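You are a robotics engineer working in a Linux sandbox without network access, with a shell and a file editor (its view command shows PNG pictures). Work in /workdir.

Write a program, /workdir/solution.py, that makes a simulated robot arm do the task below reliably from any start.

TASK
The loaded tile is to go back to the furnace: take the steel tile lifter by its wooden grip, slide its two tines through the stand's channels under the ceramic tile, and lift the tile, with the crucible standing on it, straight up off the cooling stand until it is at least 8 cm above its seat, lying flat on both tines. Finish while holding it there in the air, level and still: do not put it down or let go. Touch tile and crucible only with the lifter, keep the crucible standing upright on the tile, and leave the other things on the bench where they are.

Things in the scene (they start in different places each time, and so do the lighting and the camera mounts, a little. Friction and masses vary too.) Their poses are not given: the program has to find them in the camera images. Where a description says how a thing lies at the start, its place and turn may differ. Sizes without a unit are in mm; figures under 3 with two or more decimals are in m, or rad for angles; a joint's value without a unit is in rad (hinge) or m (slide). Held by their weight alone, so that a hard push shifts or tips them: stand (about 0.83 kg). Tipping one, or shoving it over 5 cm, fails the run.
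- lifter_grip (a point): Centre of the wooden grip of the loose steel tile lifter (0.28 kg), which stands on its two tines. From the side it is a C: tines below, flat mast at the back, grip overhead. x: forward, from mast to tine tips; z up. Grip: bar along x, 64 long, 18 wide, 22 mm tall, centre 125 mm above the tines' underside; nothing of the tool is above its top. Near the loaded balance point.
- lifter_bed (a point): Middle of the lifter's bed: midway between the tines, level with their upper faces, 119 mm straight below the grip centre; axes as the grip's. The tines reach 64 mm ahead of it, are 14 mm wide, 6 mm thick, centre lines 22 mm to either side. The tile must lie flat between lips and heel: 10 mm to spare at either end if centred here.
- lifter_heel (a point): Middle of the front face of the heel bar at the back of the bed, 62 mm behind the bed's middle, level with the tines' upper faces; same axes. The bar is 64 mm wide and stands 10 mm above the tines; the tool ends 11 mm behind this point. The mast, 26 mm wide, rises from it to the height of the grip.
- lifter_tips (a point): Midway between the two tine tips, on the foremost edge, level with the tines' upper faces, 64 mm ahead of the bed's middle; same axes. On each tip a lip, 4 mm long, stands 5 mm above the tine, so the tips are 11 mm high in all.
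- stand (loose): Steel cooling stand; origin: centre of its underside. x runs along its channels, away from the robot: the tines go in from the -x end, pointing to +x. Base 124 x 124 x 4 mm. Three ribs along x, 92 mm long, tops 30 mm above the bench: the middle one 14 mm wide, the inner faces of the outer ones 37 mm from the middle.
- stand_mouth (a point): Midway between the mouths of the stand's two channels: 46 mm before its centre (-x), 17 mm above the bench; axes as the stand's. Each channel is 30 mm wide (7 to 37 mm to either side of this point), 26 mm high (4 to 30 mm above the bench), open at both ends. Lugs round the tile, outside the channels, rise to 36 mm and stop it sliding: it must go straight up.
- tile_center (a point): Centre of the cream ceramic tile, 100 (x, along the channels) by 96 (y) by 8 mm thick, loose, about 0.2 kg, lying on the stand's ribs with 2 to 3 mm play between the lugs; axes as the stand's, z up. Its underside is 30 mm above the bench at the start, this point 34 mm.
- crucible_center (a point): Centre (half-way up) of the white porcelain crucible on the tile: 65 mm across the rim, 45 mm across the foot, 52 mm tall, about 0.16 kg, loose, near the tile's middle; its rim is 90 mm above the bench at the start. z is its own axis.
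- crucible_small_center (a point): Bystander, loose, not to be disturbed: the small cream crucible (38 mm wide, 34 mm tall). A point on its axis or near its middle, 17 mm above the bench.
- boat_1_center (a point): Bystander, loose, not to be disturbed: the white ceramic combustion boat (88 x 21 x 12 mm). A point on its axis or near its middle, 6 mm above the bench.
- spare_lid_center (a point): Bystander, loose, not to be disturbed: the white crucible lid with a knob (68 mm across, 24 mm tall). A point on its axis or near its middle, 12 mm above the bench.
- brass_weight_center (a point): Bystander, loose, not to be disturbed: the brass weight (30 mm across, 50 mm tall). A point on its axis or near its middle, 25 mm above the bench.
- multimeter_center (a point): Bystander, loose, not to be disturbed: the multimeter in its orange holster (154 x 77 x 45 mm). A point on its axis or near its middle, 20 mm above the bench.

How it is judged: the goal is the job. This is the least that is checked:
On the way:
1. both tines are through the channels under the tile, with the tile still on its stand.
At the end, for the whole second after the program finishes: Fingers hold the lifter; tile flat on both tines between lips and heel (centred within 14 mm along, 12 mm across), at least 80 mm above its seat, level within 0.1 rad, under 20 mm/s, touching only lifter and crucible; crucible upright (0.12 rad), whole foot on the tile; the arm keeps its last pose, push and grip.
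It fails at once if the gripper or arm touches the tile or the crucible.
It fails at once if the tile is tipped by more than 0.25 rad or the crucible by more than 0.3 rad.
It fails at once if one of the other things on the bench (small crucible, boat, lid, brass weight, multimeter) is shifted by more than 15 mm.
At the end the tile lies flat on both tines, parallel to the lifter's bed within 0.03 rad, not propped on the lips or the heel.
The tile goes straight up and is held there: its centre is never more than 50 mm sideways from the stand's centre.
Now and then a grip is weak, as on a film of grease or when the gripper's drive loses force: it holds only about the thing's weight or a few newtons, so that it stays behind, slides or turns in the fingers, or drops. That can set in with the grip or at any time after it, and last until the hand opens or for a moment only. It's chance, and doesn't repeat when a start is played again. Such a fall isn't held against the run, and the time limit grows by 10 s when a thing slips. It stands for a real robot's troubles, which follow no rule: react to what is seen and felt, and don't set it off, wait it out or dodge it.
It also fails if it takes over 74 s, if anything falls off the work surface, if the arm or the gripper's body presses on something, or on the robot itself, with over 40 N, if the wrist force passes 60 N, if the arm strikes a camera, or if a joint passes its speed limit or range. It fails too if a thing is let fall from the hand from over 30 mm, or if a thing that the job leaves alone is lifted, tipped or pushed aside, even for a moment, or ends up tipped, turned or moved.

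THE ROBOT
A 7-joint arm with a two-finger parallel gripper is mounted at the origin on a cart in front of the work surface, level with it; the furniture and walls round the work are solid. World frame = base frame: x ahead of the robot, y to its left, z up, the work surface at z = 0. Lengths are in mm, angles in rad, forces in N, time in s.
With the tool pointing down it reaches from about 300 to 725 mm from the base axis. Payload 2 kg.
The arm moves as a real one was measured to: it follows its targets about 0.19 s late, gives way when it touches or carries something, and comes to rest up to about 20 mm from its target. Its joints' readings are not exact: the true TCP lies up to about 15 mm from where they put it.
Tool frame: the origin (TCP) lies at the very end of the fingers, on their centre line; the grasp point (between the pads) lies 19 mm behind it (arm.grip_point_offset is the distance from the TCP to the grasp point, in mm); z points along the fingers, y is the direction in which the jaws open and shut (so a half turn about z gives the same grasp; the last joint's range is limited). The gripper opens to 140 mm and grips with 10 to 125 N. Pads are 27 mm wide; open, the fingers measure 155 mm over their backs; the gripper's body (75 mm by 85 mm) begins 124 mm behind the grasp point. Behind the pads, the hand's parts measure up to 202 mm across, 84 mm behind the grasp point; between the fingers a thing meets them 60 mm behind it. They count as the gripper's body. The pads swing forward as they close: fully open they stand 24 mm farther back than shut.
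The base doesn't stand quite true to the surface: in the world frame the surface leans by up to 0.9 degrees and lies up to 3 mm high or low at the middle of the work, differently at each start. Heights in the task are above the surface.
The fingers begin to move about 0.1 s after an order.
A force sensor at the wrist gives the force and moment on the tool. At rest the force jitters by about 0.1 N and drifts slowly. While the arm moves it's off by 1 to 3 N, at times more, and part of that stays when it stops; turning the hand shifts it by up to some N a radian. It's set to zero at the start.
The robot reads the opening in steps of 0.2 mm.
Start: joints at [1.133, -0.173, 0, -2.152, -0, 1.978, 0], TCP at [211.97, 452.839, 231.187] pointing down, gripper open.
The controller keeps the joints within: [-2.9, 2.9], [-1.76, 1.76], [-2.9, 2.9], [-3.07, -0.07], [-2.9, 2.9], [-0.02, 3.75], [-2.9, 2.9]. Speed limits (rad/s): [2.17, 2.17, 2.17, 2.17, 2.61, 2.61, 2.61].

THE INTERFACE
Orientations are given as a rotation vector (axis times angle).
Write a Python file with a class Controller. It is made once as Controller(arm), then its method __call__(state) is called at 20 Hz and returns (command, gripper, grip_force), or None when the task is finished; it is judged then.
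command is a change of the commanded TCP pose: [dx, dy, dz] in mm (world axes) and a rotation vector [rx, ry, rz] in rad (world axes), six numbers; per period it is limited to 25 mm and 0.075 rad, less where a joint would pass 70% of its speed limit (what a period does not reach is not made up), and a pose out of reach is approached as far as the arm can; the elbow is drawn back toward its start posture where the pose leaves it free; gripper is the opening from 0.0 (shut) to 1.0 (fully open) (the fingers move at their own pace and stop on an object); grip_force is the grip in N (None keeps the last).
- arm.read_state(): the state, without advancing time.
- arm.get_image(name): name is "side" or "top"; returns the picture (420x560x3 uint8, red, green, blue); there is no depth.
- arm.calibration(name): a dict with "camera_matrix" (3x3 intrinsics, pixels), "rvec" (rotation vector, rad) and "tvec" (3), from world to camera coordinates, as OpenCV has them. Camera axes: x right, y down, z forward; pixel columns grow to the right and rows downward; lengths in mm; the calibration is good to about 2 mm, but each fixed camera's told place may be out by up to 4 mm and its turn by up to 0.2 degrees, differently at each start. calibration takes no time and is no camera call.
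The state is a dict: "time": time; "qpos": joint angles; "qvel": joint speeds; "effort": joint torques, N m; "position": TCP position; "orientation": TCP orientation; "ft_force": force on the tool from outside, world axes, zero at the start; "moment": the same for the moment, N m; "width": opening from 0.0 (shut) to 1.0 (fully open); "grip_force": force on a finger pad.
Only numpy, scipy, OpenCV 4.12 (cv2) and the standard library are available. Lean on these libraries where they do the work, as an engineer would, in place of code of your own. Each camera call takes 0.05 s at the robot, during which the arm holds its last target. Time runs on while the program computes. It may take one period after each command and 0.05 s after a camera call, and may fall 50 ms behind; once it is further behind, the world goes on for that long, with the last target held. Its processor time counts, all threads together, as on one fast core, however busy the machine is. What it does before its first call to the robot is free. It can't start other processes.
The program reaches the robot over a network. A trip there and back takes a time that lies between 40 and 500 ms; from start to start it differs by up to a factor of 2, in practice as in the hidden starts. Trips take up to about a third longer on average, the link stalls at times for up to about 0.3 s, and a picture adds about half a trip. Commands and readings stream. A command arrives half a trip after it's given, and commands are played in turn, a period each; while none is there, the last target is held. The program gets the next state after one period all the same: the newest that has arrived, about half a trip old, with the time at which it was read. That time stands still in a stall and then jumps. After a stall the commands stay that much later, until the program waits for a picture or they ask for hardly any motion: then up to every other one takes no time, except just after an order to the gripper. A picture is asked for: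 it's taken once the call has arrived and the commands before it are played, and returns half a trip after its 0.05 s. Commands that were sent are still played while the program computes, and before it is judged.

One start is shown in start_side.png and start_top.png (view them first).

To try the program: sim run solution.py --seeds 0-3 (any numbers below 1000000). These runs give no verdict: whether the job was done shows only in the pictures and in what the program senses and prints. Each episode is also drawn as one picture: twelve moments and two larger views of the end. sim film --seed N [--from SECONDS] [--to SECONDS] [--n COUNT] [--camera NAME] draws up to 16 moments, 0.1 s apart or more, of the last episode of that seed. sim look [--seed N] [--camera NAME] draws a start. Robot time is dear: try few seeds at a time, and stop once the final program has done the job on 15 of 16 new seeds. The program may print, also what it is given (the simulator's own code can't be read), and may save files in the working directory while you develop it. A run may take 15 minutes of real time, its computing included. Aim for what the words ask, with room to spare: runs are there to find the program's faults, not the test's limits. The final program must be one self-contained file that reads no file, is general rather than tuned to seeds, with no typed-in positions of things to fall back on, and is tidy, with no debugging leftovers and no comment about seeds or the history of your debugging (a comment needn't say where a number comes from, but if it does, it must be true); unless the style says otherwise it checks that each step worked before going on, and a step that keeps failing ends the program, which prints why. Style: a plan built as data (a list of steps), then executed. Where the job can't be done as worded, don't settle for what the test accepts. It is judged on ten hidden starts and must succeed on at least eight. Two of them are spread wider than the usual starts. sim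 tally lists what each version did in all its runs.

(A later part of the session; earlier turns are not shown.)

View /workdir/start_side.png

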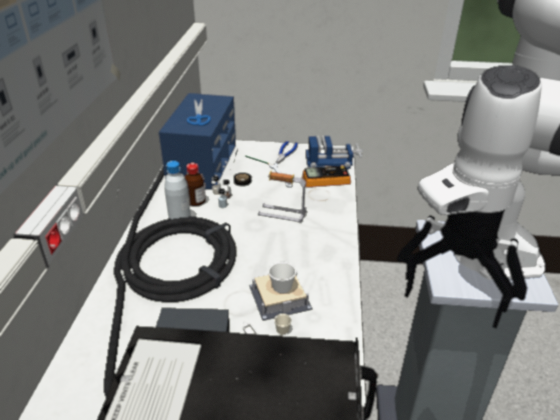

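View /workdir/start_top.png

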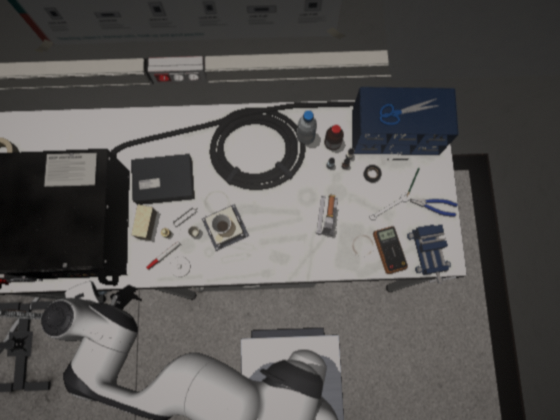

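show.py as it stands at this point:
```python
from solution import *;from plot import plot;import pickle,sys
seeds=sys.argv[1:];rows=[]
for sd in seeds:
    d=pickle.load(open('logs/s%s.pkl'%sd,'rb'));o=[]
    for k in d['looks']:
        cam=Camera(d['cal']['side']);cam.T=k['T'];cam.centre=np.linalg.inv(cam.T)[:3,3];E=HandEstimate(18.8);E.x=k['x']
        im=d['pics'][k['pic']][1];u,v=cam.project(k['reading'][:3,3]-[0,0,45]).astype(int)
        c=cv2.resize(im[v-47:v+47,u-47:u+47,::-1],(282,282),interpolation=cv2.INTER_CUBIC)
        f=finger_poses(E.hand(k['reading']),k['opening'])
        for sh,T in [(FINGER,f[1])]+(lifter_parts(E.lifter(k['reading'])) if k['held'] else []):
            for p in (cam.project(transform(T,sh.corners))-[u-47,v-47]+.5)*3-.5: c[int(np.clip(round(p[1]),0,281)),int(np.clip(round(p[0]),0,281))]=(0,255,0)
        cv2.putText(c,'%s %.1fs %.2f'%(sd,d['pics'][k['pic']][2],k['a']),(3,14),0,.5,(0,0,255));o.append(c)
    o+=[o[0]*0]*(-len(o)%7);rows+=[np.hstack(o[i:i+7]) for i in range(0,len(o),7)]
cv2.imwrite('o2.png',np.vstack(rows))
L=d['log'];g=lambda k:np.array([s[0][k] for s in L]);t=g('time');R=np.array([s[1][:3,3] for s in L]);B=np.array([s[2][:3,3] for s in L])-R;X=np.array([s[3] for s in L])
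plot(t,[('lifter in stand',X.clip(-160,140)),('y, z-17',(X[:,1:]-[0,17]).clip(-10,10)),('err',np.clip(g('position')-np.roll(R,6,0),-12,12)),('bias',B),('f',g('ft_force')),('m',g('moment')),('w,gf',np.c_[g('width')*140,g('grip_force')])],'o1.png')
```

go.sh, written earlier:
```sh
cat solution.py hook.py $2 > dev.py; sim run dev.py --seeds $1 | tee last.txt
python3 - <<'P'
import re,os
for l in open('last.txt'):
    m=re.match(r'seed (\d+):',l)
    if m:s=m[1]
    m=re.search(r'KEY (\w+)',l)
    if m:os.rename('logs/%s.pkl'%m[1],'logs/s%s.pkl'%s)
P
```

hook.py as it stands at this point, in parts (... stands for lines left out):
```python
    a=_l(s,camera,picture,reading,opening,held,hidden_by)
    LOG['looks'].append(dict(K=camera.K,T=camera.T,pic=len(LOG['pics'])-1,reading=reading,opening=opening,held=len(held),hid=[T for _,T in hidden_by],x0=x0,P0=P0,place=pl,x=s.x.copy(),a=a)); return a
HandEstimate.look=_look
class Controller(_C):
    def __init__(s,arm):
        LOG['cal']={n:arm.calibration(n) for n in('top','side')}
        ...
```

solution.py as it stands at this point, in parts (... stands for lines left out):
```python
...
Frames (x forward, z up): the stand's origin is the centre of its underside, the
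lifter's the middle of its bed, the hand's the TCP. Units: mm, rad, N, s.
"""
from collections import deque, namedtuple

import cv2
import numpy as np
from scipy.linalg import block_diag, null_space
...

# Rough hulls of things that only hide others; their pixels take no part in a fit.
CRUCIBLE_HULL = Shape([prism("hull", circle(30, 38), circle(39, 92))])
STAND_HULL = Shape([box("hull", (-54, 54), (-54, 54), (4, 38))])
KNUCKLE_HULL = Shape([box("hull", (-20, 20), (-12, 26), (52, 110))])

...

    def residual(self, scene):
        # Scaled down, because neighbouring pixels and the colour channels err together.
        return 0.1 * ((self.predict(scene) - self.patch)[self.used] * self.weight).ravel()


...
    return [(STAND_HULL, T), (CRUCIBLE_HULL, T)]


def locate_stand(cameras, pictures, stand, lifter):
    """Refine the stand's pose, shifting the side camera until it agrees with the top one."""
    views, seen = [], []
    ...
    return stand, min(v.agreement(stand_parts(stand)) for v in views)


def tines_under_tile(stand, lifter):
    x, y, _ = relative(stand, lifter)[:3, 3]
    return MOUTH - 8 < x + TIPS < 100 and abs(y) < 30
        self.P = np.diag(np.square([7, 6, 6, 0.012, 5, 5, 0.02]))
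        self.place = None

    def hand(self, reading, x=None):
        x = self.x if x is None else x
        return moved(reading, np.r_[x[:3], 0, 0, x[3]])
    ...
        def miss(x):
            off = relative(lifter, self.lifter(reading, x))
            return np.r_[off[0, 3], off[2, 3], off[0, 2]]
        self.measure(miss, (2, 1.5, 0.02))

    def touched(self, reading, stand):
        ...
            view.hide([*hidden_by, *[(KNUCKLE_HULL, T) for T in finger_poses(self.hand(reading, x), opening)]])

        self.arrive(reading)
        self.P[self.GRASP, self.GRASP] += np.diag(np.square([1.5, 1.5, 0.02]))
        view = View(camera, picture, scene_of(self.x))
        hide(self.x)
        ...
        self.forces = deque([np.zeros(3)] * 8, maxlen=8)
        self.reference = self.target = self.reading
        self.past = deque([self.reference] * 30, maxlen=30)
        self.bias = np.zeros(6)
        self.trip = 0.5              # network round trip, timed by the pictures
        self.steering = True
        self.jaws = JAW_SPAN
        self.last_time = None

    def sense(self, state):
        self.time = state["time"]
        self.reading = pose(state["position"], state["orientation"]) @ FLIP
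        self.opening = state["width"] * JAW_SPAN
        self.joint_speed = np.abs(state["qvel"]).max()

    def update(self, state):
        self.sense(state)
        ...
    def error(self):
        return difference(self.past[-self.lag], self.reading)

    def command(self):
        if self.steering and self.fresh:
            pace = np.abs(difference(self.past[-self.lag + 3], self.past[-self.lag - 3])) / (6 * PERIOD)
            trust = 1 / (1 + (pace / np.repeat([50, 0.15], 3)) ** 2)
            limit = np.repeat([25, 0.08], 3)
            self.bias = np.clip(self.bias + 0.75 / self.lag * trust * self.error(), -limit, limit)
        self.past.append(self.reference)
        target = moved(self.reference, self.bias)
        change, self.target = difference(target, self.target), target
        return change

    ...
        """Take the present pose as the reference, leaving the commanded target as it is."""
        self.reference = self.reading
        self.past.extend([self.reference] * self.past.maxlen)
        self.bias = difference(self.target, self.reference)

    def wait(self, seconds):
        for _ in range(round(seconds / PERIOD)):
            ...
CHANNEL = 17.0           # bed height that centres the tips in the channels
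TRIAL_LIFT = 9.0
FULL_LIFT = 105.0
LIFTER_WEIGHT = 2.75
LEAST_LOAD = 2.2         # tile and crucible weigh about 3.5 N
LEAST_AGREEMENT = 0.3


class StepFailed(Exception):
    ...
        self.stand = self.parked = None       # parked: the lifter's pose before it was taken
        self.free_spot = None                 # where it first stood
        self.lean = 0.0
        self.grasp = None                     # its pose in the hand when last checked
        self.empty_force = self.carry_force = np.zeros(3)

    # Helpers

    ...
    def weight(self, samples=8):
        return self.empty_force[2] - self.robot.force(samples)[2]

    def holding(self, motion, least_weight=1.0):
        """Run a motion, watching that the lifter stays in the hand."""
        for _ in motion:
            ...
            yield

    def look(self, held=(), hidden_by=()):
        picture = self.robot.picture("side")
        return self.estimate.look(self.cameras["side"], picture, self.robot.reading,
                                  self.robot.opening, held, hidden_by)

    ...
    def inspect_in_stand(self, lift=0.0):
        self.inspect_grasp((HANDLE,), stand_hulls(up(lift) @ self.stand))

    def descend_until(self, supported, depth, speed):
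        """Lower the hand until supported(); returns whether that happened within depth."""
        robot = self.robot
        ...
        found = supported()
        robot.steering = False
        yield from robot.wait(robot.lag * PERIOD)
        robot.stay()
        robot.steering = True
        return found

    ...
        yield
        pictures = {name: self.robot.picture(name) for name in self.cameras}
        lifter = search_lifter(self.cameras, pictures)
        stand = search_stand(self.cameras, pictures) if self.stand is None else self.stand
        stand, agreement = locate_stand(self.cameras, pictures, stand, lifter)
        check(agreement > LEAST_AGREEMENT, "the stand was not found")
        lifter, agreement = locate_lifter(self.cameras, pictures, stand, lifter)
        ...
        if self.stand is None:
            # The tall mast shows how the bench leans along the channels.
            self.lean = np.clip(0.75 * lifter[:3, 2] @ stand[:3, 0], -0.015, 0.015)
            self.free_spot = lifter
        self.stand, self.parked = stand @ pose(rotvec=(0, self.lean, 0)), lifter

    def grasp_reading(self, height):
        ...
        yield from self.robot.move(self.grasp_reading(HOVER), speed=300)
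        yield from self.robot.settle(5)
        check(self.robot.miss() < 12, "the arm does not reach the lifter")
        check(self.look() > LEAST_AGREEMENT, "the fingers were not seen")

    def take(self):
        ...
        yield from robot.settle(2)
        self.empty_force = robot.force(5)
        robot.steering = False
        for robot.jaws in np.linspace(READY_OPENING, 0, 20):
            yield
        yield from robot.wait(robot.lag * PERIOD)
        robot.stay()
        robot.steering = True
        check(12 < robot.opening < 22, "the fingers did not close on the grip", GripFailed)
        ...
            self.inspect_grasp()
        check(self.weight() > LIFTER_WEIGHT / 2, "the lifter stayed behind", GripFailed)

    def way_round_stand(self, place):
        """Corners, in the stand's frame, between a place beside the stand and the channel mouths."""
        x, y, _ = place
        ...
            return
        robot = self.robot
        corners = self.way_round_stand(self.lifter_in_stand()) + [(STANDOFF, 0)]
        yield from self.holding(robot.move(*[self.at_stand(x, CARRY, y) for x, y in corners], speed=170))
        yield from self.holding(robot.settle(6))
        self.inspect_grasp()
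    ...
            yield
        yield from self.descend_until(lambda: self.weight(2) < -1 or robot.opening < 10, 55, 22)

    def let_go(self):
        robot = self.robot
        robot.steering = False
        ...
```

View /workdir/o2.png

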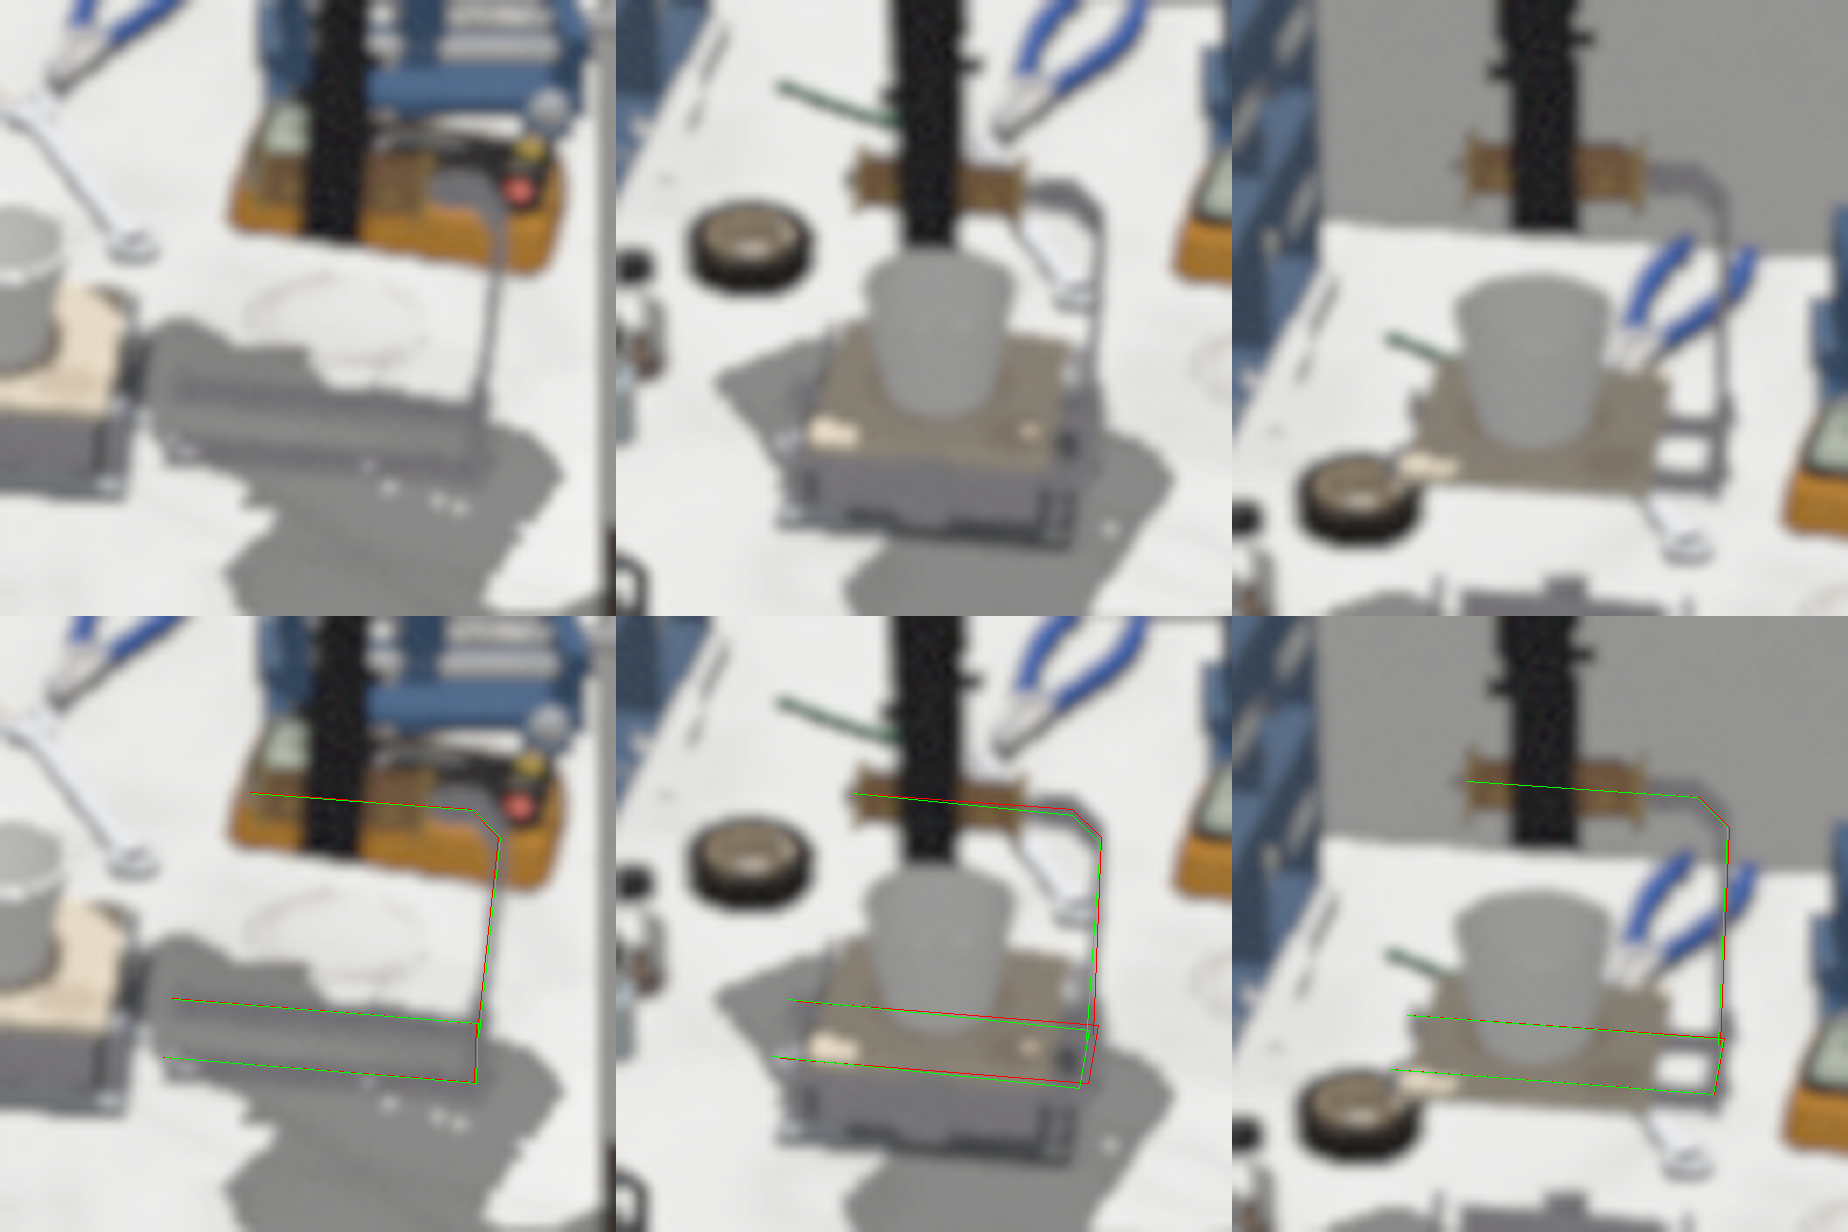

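```bash
cd /workdir; cat > t3.py <<'E'
from solution import *;import pickle,sys
np.set_printoptions(precision=1,suppress=True,linewidth=200)
for sd in sys.argv[1:]:
    d=pickle.load(open('logs/s%s.pkl'%sd,'rb'));S=d['stand']
    k=d['looks'][-1];cam=Camera(d['cal']['side']);cam.T=k['T'];cam.centre=np.linalg.inv(cam.T)[:3,3];E=HandEstimate(18.8);E.x=k['x'];L=E.lifter(k['reading'])
    for im in (d['pics'][k['pic']][1],d['pics'][-1][1]):
        T0=L@up(-SEAT)
        def sc(p):
            A=moved(L,np.r_[p[0],p[1],0,0,p[2],p[5]]);return [(TINES,A),(TILE,A@pose((p[3],p[4],-SEAT),(0,0,p[6]))),(HANDLE,A)]
        v=View(cam,im,sc(np.zeros(7)),[(CRUCIBLE_HULL,T0),*[(FINGER,f) for f in finger_poses(E.hand(k['reading']),17)]])
        x=np.zeros(7)
        for _ in range(3):x,P=fit([v],sc,x,np.zeros(7),np.diag(np.square([5,5,.05,10,10,.02,.05])),np.diag([1,1,.012,1,1,.012,.012]))
        print(sd,'lifter corr',x[:2],'pitch %.3f'%(x[2]-L[2,0]),'tile on bed',x[3:5],'%.3f'%x[6],'%.2f'%v.agreement(sc(x)))
E
python3 t3.py 3
```

```text
3 lifter corr [-0.8  0.4] pitch -0.003 tile on bed [ 6.5 -4.9] -0.007 0.74
3 lifter corr [-0.8  0.3] pitch -0.003 tile on bed [ 6.3 -4.9] -0.005 0.74
```

```bash
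cd /workdir; python3 - <<'E'
s=open('solution.py').read()
def rep(a,b):
    global s
    assert s.count(a)==1,a
    s=s.replace(a,b)
def between(a,b,new):
    global s
    i=s.index(a);j=s.index(b,i);s=s[:i]+new+s[j:]
rep("return 0.1 * ((self.predict","return 0.08 * ((self.predict")
rep("np.diag(np.square([1.5, 1.5, 0.02]))","np.diag(np.square([0.7, 0.7, 0.005]))")
rep("self.measure(miss, (2, 1.5, 0.02))","self.measure(miss, (2.5, 2, 0.025))")
rep('''        self.opening = state["width"] * JAW_SPAN
''','''        self.opening = state["width"] * JAW_SPAN
        self.squeeze = state["grip_force"]
''')
between("    def command(self):","        self.past.append(self.reference)",'''    def command(self):
        if self.steering and self.fresh:
            # Along a fast motion the error is mostly timing, and is trusted less.
            pace = np.abs(difference(self.past[-self.lag + 3], self.past[-self.lag - 3])) / (6 * PERIOD)
            error = self.error() / (1 + (pace / np.repeat([40, 0.15], 3)) ** 2)
            limit = np.repeat([32, 0.08], 3)
            self.bias = np.clip(self.bias + 0.9 / self.lag * error + 0.35 * (error - self.last_error), -limit, limit)
            self.last_error = error
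''')
rep("        self.bias = np.zeros(6)\n","        self.bias = self.last_error = np.zeros(6)\n")
rep("        self.bias = difference(self.target, self.reference)\n","        self.bias, self.last_error = difference(self.target, self.reference), np.zeros(6)\n        self.steering = True\n")
s=s.replace("        robot.stay()\n        robot.steering = True\n","        robot.stay()\n")
rep("        self.last_time = None\n","        self.fresh, self.last_time = False, None\n")
between("    def holding(self","    def descend_until",'''    def check_hold(self, least_weight):
        check(self.robot.opening > 10, "the lifter left the fingers", GripFailed)
        check(self.robot.squeeze > GRIP_FORCE / 2, "the gripper lost its force", GripFailed)
        check(self.weight() > least_weight, "the weight went off the hand", GripFailed)

    def holding(self, motion, least_weight=-np.inf):
        """Run a motion, watching that the lifter stays in the hand."""
        for _ in motion:
            self.check_hold(least_weight)
            yield

    def look(self, held=(), hidden_by=()):
        """Update the estimate from a new side picture, if it shows what is expected."""
        picture = self.robot.picture("side")
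        trial = deepcopy(self.estimate)
        agreement = trial.look(self.cameras["side"], picture, self.robot.reading, self.robot.opening, held, hidden_by)
        if agreement > LEAST_AGREEMENT:
            self.estimate = trial
        return agreement > LEAST_AGREEMENT

    def look_at_lifter(self):
        """Returns how the lifter's pose in the hand has changed since it was last seen."""
        before = self.estimate.grasp
        if self.inserted():
            lift = self.lifter_in_stand()[2] - SEAT
            hulls = stand_hulls(self.stand) if lift < 40 else []
            seen = self.look((HANDLE,), hulls + load_hulls(up(max(lift, 0)) @ self.stand))
        else:
            seen = self.look((TINES, HANDLE))
        check(seen, "the lifter is not seen in the hand", GripFailed)
        return self.estimate.grasp - before

    def inspect_grasp(self, limits=(5, 5, 0.06)):
        change = self.look_at_lifter()
        off_centre = self.estimate.grasp - (0, self.pad_centre, 0)
        if np.any(abs(change) > limits) or np.any(abs(off_centre) > (14, 14, 0.09)):
            self.estimate.x[HandEstimate.GRASP] -= change      # set it down as it was taken
            raise GripFailed("the lifter has slipped or sits badly in the fingers")

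    def creep(self, start, end, speed_at):
        """Lead the bed along a line in the stand's frame, holding back while the arm strays from it."""
        robot = self.robot
        start, end = np.array(start, float), np.array(end, float)
        length = np.linalg.norm(end - start)
        direction, done = (end - start) / max(length, 1e-6), 0.0
        for _ in range(round((5 + length / 15) / PERIOD)):
            place = self.lifter_in_stand()
            astray = np.linalg.norm(np.cross(place - start, direction))
            speed = min(speed_at(place), 10 + 2 * (length - done)) * np.interp(astray, (1.5, 4), (1, 0.1))
            done = min(done + speed * PERIOD, length)
            x, y, z = start + done * direction
            robot.reference = self.at_stand(x, z, y)
            yield
            if done == length:
                return
        raise StepFailed("the arm makes no headway")

''')
rep('''    def hand(self, reading, x=None):''','''    @property
    def grasp(self):
        return self.x[self.GRASP].copy()

    def hand(self, reading, x=None):''')
rep("from collections import deque, namedtuple\n","from collections import deque, namedtuple\nfrom copy import deepcopy\n")
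rep("        self.grasp = None                     # its pose in the hand when last checked\n","")
rep('''STAND_HULL = Shape''','''TILE_HULL = Shape([box("hull", (-54, 54), (-52, 52), (SEAT, SEAT + 9))])
STAND_HULL = Shape''')
rep('''def locate_stand(''','''def load_hulls(T):
    return [(TILE_HULL, T), (CRUCIBLE_HULL, T)]


def locate_stand(''')
rep('check(self.look() > LEAST_AGREEMENT,','check(self.look(),')
rep("LEAST_AGREEMENT = 0.3\n","LEAST_AGREEMENT = 0.35   # of a model's edges with the picture's, for it to count as seen\n")
rep('''LIFTER_WEIGHT = 2.75
LEAST_LOAD = 2.2         # tile and crucible weigh about 3.5 N
''','''LEAST_WEIGHT = 1.0       # the lifter weighs about 2.7 N
LEAST_LOAD = 2.2         # tile and crucible weigh about 3.5 N
LEAST_LOADED = 3.8
''')
between("        for robot.jaws in np.linspace(READY_OPENING, 0, 20)","    def way_round_stand",'''        for robot.jaws in [*np.linspace(READY_OPENING, 12, 22), 0]:
            yield
        yield from robot.wait(robot.lag * PERIOD)
        robot.stay()
        self.estimate.grasped(robot.reading, self.parked)
        check(12 < robot.opening < 22, "the fingers did not close on the grip", GripFailed)
        self.check_hold(-np.inf)

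    def pick_up(self):
        robot = self.robot
        if self.inserted():
            x, y, _ = self.lifter_in_stand()
            yield from self.holding(robot.move(self.at_stand(x, CHANNEL, y), speed=20))
            yield from self.holding(robot.settle(3))
        else:
            yield from self.holding(robot.move(up(CARRY - TINE) @ robot.reference, speed=80))
            yield from self.holding(robot.settle(8, patience=0.6))
        self.check_hold(LEAST_WEIGHT)
        self.inspect_grasp(limits=(12, 14, 0.08))

''')
between("        yield from self.holding(robot.move(*[self.at_stand(x, CARRY, y)","    def let_go",'''        way = [self.at_stand(x, CARRY, y) for x, y in corners]
        yield from self.holding(robot.move(*way, speed=170), LEAST_WEIGHT)
        yield from self.holding(robot.settle(8, patience=0.8), LEAST_WEIGHT)
        self.inspect_grasp()

    def touch_bench(self):
        if self.inserted():
            return
        robot = self.robot
        hanging = robot.force(8)[2]
        pressed = lambda limit: robot.force(2)[2] - hanging > limit
        for _ in self.holding(robot.move(self.at_stand(STANDOFF, TINE + 14), speed=70)):
            check(not pressed(3.5), "the lifter came down on something")
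            yield
        found = yield from self.descend_until(lambda: pressed(1.8), 60, 14)
        self.check_hold(-np.inf)
        check(found and abs(self.lifter_in_stand()[2] - TINE) < 16,
              "the bench was not felt where it should be", GripFailed)
        self.estimate.touched(robot.reading, self.stand)
        self.inspect_grasp()

    def line_up(self):
        robot = self.robot
        x = self.lifter_in_stand()[0] if self.inserted() else STANDOFF
        yield from self.holding(robot.move(self.at_stand(x, CHANNEL - 1), speed=40))
        yield from self.holding(robot.settle(3))
        _, y, z = self.lifter_in_stand()
        check(abs(y) < 4 and abs(z - CHANNEL) < 5, "the tines do not line up with the channels")
        self.check_hold(LEAST_WEIGHT)

    def insert(self):
        robot = self.robot
        free = robot.force(4)
        speed_at = lambda place: 25 if place[0] + TIPS < MOUTH + 3 else 42
        slide = self.creep((self.lifter_in_stand()[0], 0, CHANNEL), (0, 0, CHANNEL), speed_at)
        for _ in self.holding(slide, LEAST_WEIGHT / 2):
            check(np.linalg.norm((robot.force(4) - free)[:2]) < 2.5, "the tines ran into the stand")
            yield
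        yield from self.holding(robot.settle(4, patience=1))
        self.inspect_grasp()
        x, y, _ = self.lifter_in_stand()
        check(abs(x) < 7 and abs(y) < 6, "the bed is not under the tile")

    def take_load(self):
        robot = self.robot
        unloaded = self.weight()
        yield from self.holding(self.creep((0, 0, CHANNEL), (0, 0, SEAT + TRIAL_LIFT), lambda place: 14))
        yield from self.holding(robot.settle(3, patience=1))
        load = self.weight(5) - unloaded
        check(load > LEAST_LOAD, "the tile's weight did not come onto the hand", GripFailed)
        check(load < 8, "the lifter caught on the stand", GripFailed)
        self.inspect_grasp()

    def lift(self):
        robot = self.robot
        yield from self.holding(robot.move(self.at_stand(0, SEAT + FULL_LIFT), speed=60), LEAST_LOADED)
        yield from self.holding(robot.settle(4, patience=1), LEAST_LOADED)

    def confirm(self):
        robot = self.robot
        robot.steering = False
        yield from self.holding(robot.wait(0.2), LEAST_LOADED)
        change = self.look_at_lifter()
        check(np.all(abs(change) < (5, 5, 0.06)), "the lifter is moving in the fingers")
        check(self.lifter_in_stand()[2] > SEAT + 88, "the tile is not high enough")
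        check(tilt_of(self.lifter()) < 0.06, "the tile is not level")
        offset, agreement = locate_tile(self.cameras["side"], self.last_picture, self.lifter())
        check(agreement > LEAST_AGREEMENT and np.abs(offset).max() < 12, "the tile is not seen lying on the bed")
        yield from self.holding(robot.wait(0.2), LEAST_LOADED)

    # Steps that lead back to a state from which the job can be taken up again

    def back_out(self):
        robot = self.robot
        robot.reference = robot.reading
        x, y, z = self.lifter_in_stand()
        yield from self.holding(robot.move(self.at_stand(min(x, STANDOFF), max(z, CHANNEL - 3), y), speed=50))
        yield from self.holding(robot.settle(5))
        yield from self.holding(robot.move(self.at_stand(STANDOFF, CARRY), speed=70))
        yield from self.holding(robot.settle(8, patience=0.6))
        stand, agreement = refine_stand(self.cameras["side"], robot.picture("side"), self.stand, self.lifter())
        check(agreement > LEAST_AGREEMENT, "the stand was not found again")
        self.stand = stand

    def set_down(self):
        """Stand the lifter where it is safe to let go, if it is still in the hand."""
        robot = self.robot
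        robot.reference = robot.reading
        yield from robot.wait(robot.lag * PERIOD)
        here, way = self.lifter_in_stand(), []
        if self.inserted():
            speed, floor = 50, 4
            if here[2] > SEAT + 25:
                way = [self.at_stand(0, SEAT + 25)]
        else:
            there = relative(self.stand, self.free_spot)[:3, 3]
            speed, floor = 130, there[2] - TINE
            if np.hypot(*(there - here)[:2]) > 25 and self.weight() > LEAST_WEIGHT:
                corners = [here[:2], *self.way_round_stand(here), *self.way_round_stand(there)[::-1]]
                way = [self.at_stand(x, CARRY, y) for x, y in corners]
                way.append(self.estimate.reading_for_lifter(up(CARRY - TINE) @ self.free_spot))
        for _ in robot.move(*way, robot.reference if not way else way[-1], speed=speed):
            if robot.opening < 10:
                break
            yield
        hand = relative(self.stand, self.estimate.hand(robot.reading))[2, 3]
        depth = hand - (floor + TINE + GRIP_HEIGHT - self.pad_centre - 8)
        yield from self.descend_until(lambda: self.weight(2) < -1 or robot.opening < 10, depth, 25)

''')
rep('''        picture = self.robot.picture("side")
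        trial''','''        picture = self.last_picture = self.robot.picture("side")
        trial''')
rep("        self.empty_force = self.carry_force = np.zeros(3)\n","        self.empty_force = np.zeros(3)\n        self.last_picture = None\n")
between("def locate_stand(","def tines_under_tile",'''def refine_stand(camera, picture, stand, lifter):
    """The stand's pose on the bench as one camera sees it, and the agreement."""
    view = View(camera, picture, stand_parts(stand))
    for _ in range(2):
        view.hide([(CRUCIBLE_HULL, stand), (HANDLE, lifter)])
        stand = pose(best_shift(view, stand_parts(stand), stand[:3, 3], np.diag([64.0, 100, 0]))[1]) @ stand
        stand = fit_pose([view], stand_parts, stand, (10, 10, 0, 0, 0, 0.2))
    return stand, view.agreement(stand_parts(stand))


def locate_stand(cameras, pictures, stand, lifter):
    """Refine the stand's pose, shifting the side camera until it agrees with the top one."""
    stand, top_agreement = refine_stand(cameras["top"], pictures["top"], stand, lifter)
    for _ in range(2):
        seen, agreement = refine_stand(cameras["side"], pictures["side"], stand, lifter)
        cameras["side"].shift(stand[:3, 3] - seen[:3, 3])
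    return level(stand[:3, 3], (yaw_of(stand) + yaw_of(seen)) / 2), min(top_agreement, agreement)


def locate_tile(camera, picture, lifter):
    """The carried tile's offset from the middle of the bed, and the agreement."""
    parts_of = lambda T: [(TINES, lifter), (TILE, T), (HANDLE, lifter)]
    tile = lifter @ up(-SEAT)
    view = View(camera, picture, [(TILE, tile)], [(CRUCIBLE_HULL, tile)])
    tile = pose(best_shift(view, [(TILE, tile)], tile[:3, 3], np.diag([25.0, 25, 0]))[1]) @ tile
    tile = fit_pose([view], parts_of, tile, (6, 6, 0, 0, 0, 0.04))
    return relative(lifter, tile)[:2, 3], view.agreement([(TILE, tile)])


''')
rep("        stand = search_stand(self.cameras, pictures) if self.stand is None else self.stand\n","        stand = self.stand\n        if stand is None:\n            stand = search_stand(self.cameras, pictures)\n")
rep("            self.free_spot = lifter\n","            self.free_spot = level(lifter[:3, 3], yaw_of(lifter))\n")
open('solution.py','w').write(s)
h=open('hook.py').read()
h=h.replace("class Controller(_C)",'''_lt=locate_tile
def locate_tile(*a):
    r=_lt(*a); print('      tile',r[0],'%.2f'%r[1]); return r
class Controller(_C)''')
open('hook.py','w').write(h)
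E
sed -i 's/^d=pickle.load(open(.ex1.pkl.*/raise SystemExit/' t2.py; OMP_NUM_THREADS=1 python3 t2.py | cut -c1-150 | head -20
bash go.sh 11 ; cp last.txt l1.txt; bash go.sh 0-1; python3 show.py 11 1 0
```

View /workdir/o1.png

View /workdir/o2.png

```text
0.04 0.03 0 [459.48 194.74] -1.4 [ 5.94 -2.48  0.  ] [565.23  -2.84   2.49] yaw 33.9 pitch -0.004 roll 0.007 agree 0.95 0.74  t 0.33
0.04 0.02 1 [577.58 -67.25] 18.8 [-3.37  8.05  0.  ] [535.35  75.44   4.12] yaw -9.2 pitch 0.013 roll 0.005 agree 0.93 0.83  t 0.54
0.06 0.07 2 [483.14 186.17] -12.2 [-1.44 -6.38  0.  ] [615.4  -75.48   0.18] yaw -16.2 pitch -0.006 roll 0.004 agree 0.92 0.74  t 0.74
0.04 0.02 3 [ 581.9  -171.45] 0.1 [-0.23 -0.1   0.  ] [534.72 173.55   5.19] yaw -10.7 pitch -0.019 roll 0.009 agree 0.92 0.63  t 0.39
0.04 0.01 4 [518.84 110.41] -23.0 [-5.35 -0.99  0.  ] [547.56 -42.42   6.2 ] yaw -19.0 pitch 0.000 roll -0.002 agree 0.92 0.71  t 0.37
0.05 0.18 5 [467.85 -87.99] -5.1 [-2.93 -0.17  0.  ] [496.69 151.65   7.49] yaw -28.4 pitch -0.011 roll 0.022 agree 0.86 0.77  t 0.45
0.06 0.01 6 [551.72 119.3 ] -4.6 [ 1.93 -1.16  0.  ] [ 577.99 -124.11    5.7 ] yaw -6.7 pitch 0.002 roll 0.004 agree 0.91 0.46  t 0.35
0.04 0.04 7 [ 548.52 -125.18] -7.4 [2.73 0.   0.  ] [505.36 176.23   9.51] yaw 19.2 pitch -0.004 roll 0.008 agree 0.88 0.76  t 0.41
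0.06 0.01 8 [539.83  85.81] -4.6 [-0.38  7.92  0.  ] [ 549.78 -229.29    8.31] yaw -21.1 pitch -0.008 roll 0.003 agree 0.88 0.64  t 0.28
0.07 0.08 9 [ 542.71 -106.64] 7.9 [ 1.67 -9.31  0.  ] [524.67 176.97   3.73] yaw 26.5 pitch 0.018 roll 0.002 agree 0.91 0.60  t 0.48
0.09 0.00 10 [563.3   95.82] -12.9 [ 0.65 -3.76  0.  ] [ 521.29 -128.42    4.68] yaw 28.5 pitch 0.000 roll 0.011 agree 0.92 0.75  t 0.60
0.20 0.04 11 [486.25 187.75] -7.2 [-14.11  -4.68   0.  ] [ 569.09 -142.6     8.37] yaw -3.2 pitch 0.004 roll -0.002 agree 0.85 0.62  t 0.52
0.05 0.01 12 [ 590.76 -148.57] -8.6 [-0.74  4.36  0.  ] [448.01 201.75   2.24] yaw -11.7 pitch -0.019 roll 0.003 agree 0.88 0.67  t 0.46
0.04 0.02 13 [ 540.29 -109.49] -18.4 [ 4.26 -0.01  0.  ] [578.11 202.64   7.23] yaw -28.4 pitch 0.001 roll 0.003 agree 0.86 0.71  t 0.55
0.04 0.22 14 [ 492.33 -157.28] 8.9 [-5.96  4.71  0.  ] [515.62 197.     5.11] yaw 7.9 pitch -0.016 roll 0.002 agree 0.93 0.75  t 0.38
0.08 0.03 15 [518.59 251.53] -9.0 [ 2.35 -0.26  0.  ] [ 441.35 -200.35   -0.01] yaw -15.1 pitch -0.012 roll 0.021 agree 0.89 0.68  t 0.40
0.05 0.02 16 [ 609.34 -176.85] 1.2 [-3.71  4.65  0.  ] [521.77  24.76   4.66] yaw 20.4 pitch 0.010 roll 0.014 agree 0.89 0.70  t 0.44
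0.04 0.05 17 [483.35  67.89] -5.5 [-2.39 10.35  0.  ] [ 475.41 -113.32    3.58] yaw 5.4 pitch -0.006 roll 0.010 agree 0.95 0.53  t 0.50
0.03 0.05 18 [494.69 -69.67] -17.8 [0.23 3.74 0.  ] [573.55 242.39   6.29] yaw -3.1 pitch -0.015 roll 0.006 agree 0.92 0.74  t 0.25
0.04 0.02 19 [474.05   7.9 ] -0.9 [-3.46  4.24  0.  ] [461.65 252.2    6.04] yaw 13.7 pitch -0.013 roll 0.008 agree 0.94 0.76  t 0.37
seed 11: ran (36.84 s, 1.78 s of it while the program computed)
  peaks (forces smoothed over 0.04 s; joint_speed as a share of its limit): {'wrist_N': 6.6, 'joint_speed': 0.31}
  printed:
      0.5 survey      L [-305.6  227.9  128.9] err [ 0. -0.  0.] w 0.0 x [ 0.   0.   0.   0.   0.  18.8  0. ] ag 0.00
      6.7 reach       L [ 109.8 -316.2   84.5] err [-3.3  0.8  0.1] w -0.1 x [-10.    1.3  -4.1   0.2   0.   18.8   0. ] ag 0.78
     11.1 take        L [ 123.8 -315.     8.6] err [-0. -0. -0.] w -0.5 x [-10.    1.3  -4.1   0.2  -1.   17.8   0.5] ag 0.78
     13.3 pick_up     L [ 123.5 -311.4   74.2] err [-0.7  0.4  0.5] w 2.8 x [-9.9  4.5 -3.1  0.4 -0.8 15.8 -0. ] ag 0.61
     17.9 carry       L [-139.9   -2.9   75.2] err [ 2.4 -0.  -0.1] w 2.7 x [-13.4   2.   -0.2   0.9  -1.3  16.2   0. ] ag 0.58
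     21.3 touch_bench L [-135.8   -0.9    6.8] err [0.1 0.  0. ] w 0.0 x [-13.3  -0.2   0.2   1.1  -1.8  16.3  -0.2] ag 0.54
     23.1 line_up     L [-136.3    1.4   15.9] err [ 2.   1.2 -0.1] w 2.6 x [-13.3  -0.2   0.2   1.1  -1.8  16.3  -0.2] ag 0.54
     28.6 insert      L [ 2.  -0.8 15. ] err [ 2.2 -1.7 -0.3] w 2.5 x [-13.7   1.   -1.2   1.3  -1.9  16.1  -0.2] ag 0.63
     31.8 take_load   L [-1.4  0.7 39.5] err [-1.   0.4  1. ] w 6.1 x [-13.8   1.4  -1.7   1.4  -1.9  16.1  -0.1] ag 0.70
     34.4 lift        L [ -0.2   1.7 136.9] err [0.1 1.2 1.9] w 5.9 x [-13.8   1.4  -1.7   1.4  -1.9  16.1  -0.1] ag 0.70
          tile [1.1 3. ] 0.65
     35.3 confirm     L [  0.    1.9 136.2] err [-0.3  1.   1.7] w 6.1 x [-13.1   1.8  -2.3   1.6  -2.1  16.1  -0.4] ag 0.81
    35.3 s: done, holding the tile above its stand.
    KEY 5d16d47c trip 0.117 stand [486.2 187.7]
seed 11 drawn, picture: /workdir/pics/film_24_11.png
1 run
seed 0: stopped at 74.00 s: out of time (74.0 s, 3.12 s of it while the program computed)
  peaks (forces smoothed over 0.04 s; joint_speed as a share of its limit): {'wrist_N': 8.57, 'joint_speed': 0.25}
  printed:
      0.4 survey      L [-253.9  251.4  129. ] err [-0.  0.  0.] w 0.0 x [ 0.   0.   0.   0.   0.  18.8  0. ] ag 0.00
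      6.4 reach       L [ 113.4 -187.    73.2] err [ 1.3  2.2 -0.4] w -0.0 x [ 2.1  5.8 -8.8  0.1  0.  18.8  0. ] ag 0.99
     10.9 take        L [ 110.5 -195.1    2.4] err [-0. -0. -0.] w -1.5 x [ 2.1  5.8 -8.8  0.1 -0.9 18.5  0. ] ag 0.99
     13.3 pick_up     L [ 112.5 -195.2   69.4] err [ 0.3 -0.2  1.4] w 2.8 x [  2.4   4.9 -10.9   0.2   1.1  20.1   0.3] ag 0.81
     17.5 carry       L [-139.    -2.7   76. ] err [ 1.4 -0.1  0.8] w 2.7 x [ 0.4  2.7 -7.9  0.4  1.  20.4  0.2] ag 0.66
     20.9 touch_bench L [-136.7    0.6    6.4] err [0. 0. 0.] w -0.6 x [ 0.2  2.1 -7.3  0.5  0.8 20.5  0.7] ag 0.71
     22.9 line_up     L [-137.4    0.4   17.7] err [0.4 0.2 1.7] w 2.7 x [ 0.2  2.1 -7.3  0.5  0.8 20.5  0.7] ag 0.71
    29.8 s: insert failed: the lifter is not seen in the hand
     36.7 survey      L [-254.5  260.2  123.3] err [ 0.2  5.1 -0.1] w -0.1 x [ 0.2  2.1 -7.3  0.5  0.8 20.5  0.7] ag 0.34
     41.3 reach       L [-3.6  1.3 88.7] err [ 2.  -1.6 -1.1] w -0.0 x [-0.1  3.4 -9.   0.5  0.9 20.5  0.7] ag 1.06
     44.9 take        L [-5.1  2.9  9.9] err [-0. -0. -0.] w -1.7 x [-0.1  3.3 -9.1  0.5  0.2 18.5 -0.2] ag 1.06
    47.4 s: pick_up failed: the lifter is not seen in the hand
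     54.5 survey      L [-255.1  270.   117.1] err [-0.3 11.9 -2.6] w 0.7 x [-0.1  3.3 -9.1  0.5  0.2 18.5 -0.2] ag 0.34
     58.8 reach       L [-1.8  1.9 87.8] err [ 2.1 -1.4 -1.6] w 0.1 x [-0.2  3.6 -9.3  0.5  0.2 18.6 -0.2] ag 1.05
     62.4 take        L [-2.4  4.9  9.9] err [-0. -0. -0.] w -2.2 x [-0.2  3.6 -9.3  0.5  0.  18.8 -1.4] ag 1.05
    64.4 s: pick_up failed: the lifter is not seen in the hand
     71.5 survey      L [-252.8  263.7  119.3] err [ 1.4  5.2 -0.4] w 0.6 x [-0.2  3.6 -9.3  0.5  0.  18.8 -1.4] ag 0.33
seed 1: ran (34.97 s, 1.61 s of it while the program computed)
  peaks (forces smoothed over 0.04 s; joint_speed as a share of its limit): {'wrist_N': 7.4, 'joint_speed': 0.24}
  printed:
      0.4 survey      L [-180.9  609.5  127.7] err [-0.  0. -0.] w 0.0 x [ 0.   0.   0.   0.   0.  18.8  0. ] ag 0.00
      5.9 reach       L [  0.9 154.8  76.2] err [0.1 0.1 0.3] w -0.0 x [-7.3  5.1 -8.2  0.5  0.  18.8  0. ] ag 0.91
      9.8 take        L [  5.9 149.4   4.1] err [-0. -0. -0.] w -1.6 x [-7.3  5.1 -8.2  0.5 -0.6 18.7  1.4] ag 0.91
     12.2 pick_up     L [  8.6 152.8  70. ] err [0.8 1.5 0.2] w 2.8 x [-8.1  7.5 -6.6  0.8  1.7 16.7  1.6] ag 0.90
     15.9 carry       L [-135.9   -3.1   70.1] err [ 2.  -1.6 -1.9] w 2.8 x [-6.2  7.3 -6.6  0.8  1.6 16.6  1.7] ag 0.73
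     19.3 touch_bench L [-137.3    2.4    5.4] err [ 0. -0.  0.] w -0.4 x [-6.2  9.9 -4.5  0.7  1.5 15.7  2.1] ag 0.78
     21.5 line_up     L [-138.6    0.3   16.4] err [-0.7  0.1  0.4] w 2.9 x [-6.2  9.9 -4.5  0.7  1.5 15.7  2.1] ag 0.78
     26.8 insert      L [ 1.8  1.6 16.7] err [ 1.4  1.6 -0.3] w 3.1 x [-6.4 10.  -4.6  0.7  1.4 15.8  2. ] ag 0.82
     30.0 take_load   L [-2.1  0.2 40.1] err [-1.8 -0.5  1.4] w 7.1 x [-6.4 10.2 -4.9  0.6  1.2 15.9  1.9] ag 0.85
     32.6 lift        L [  0.2  -0.9 136.5] err [ 0.5 -0.6  1.5] w 6.7 x [-6.4 10.2 -4.9  0.6  1.2 15.9  1.9] ag 0.85
          tile [-3.3 -3.1] 0.65
     33.4 confirm     L [  2.7  -0.7 136. ] err [ 0.1 -0.6  1.4] w 6.9 x [-5.3 10.5 -5.6  0.6  1.3 16.2  0.4] ag 0.76
    33.4 s: done, holding the tile above its stand.
    KEY 6cf8fb43 trip 0.100 stand [577.8 -67.2]
seed 0 drawn, picture: /workdir/pics/film_26_0.png
seed 1 drawn, picture: /workdir/pics/film_26_1.png
2 run
Traceback (most recent call last):
  File "/workdir/show.py", line 4, in <module>
    d=pickle.load(open('logs/s%s.pkl'%sd,'rb'));o=[]
                  ~~~~^^^^^^^^^^^^^^^^^^^^^^^^
FileNotFoundError: [Errno 2] No such file or directory: 'logs/s0.pkl'
```

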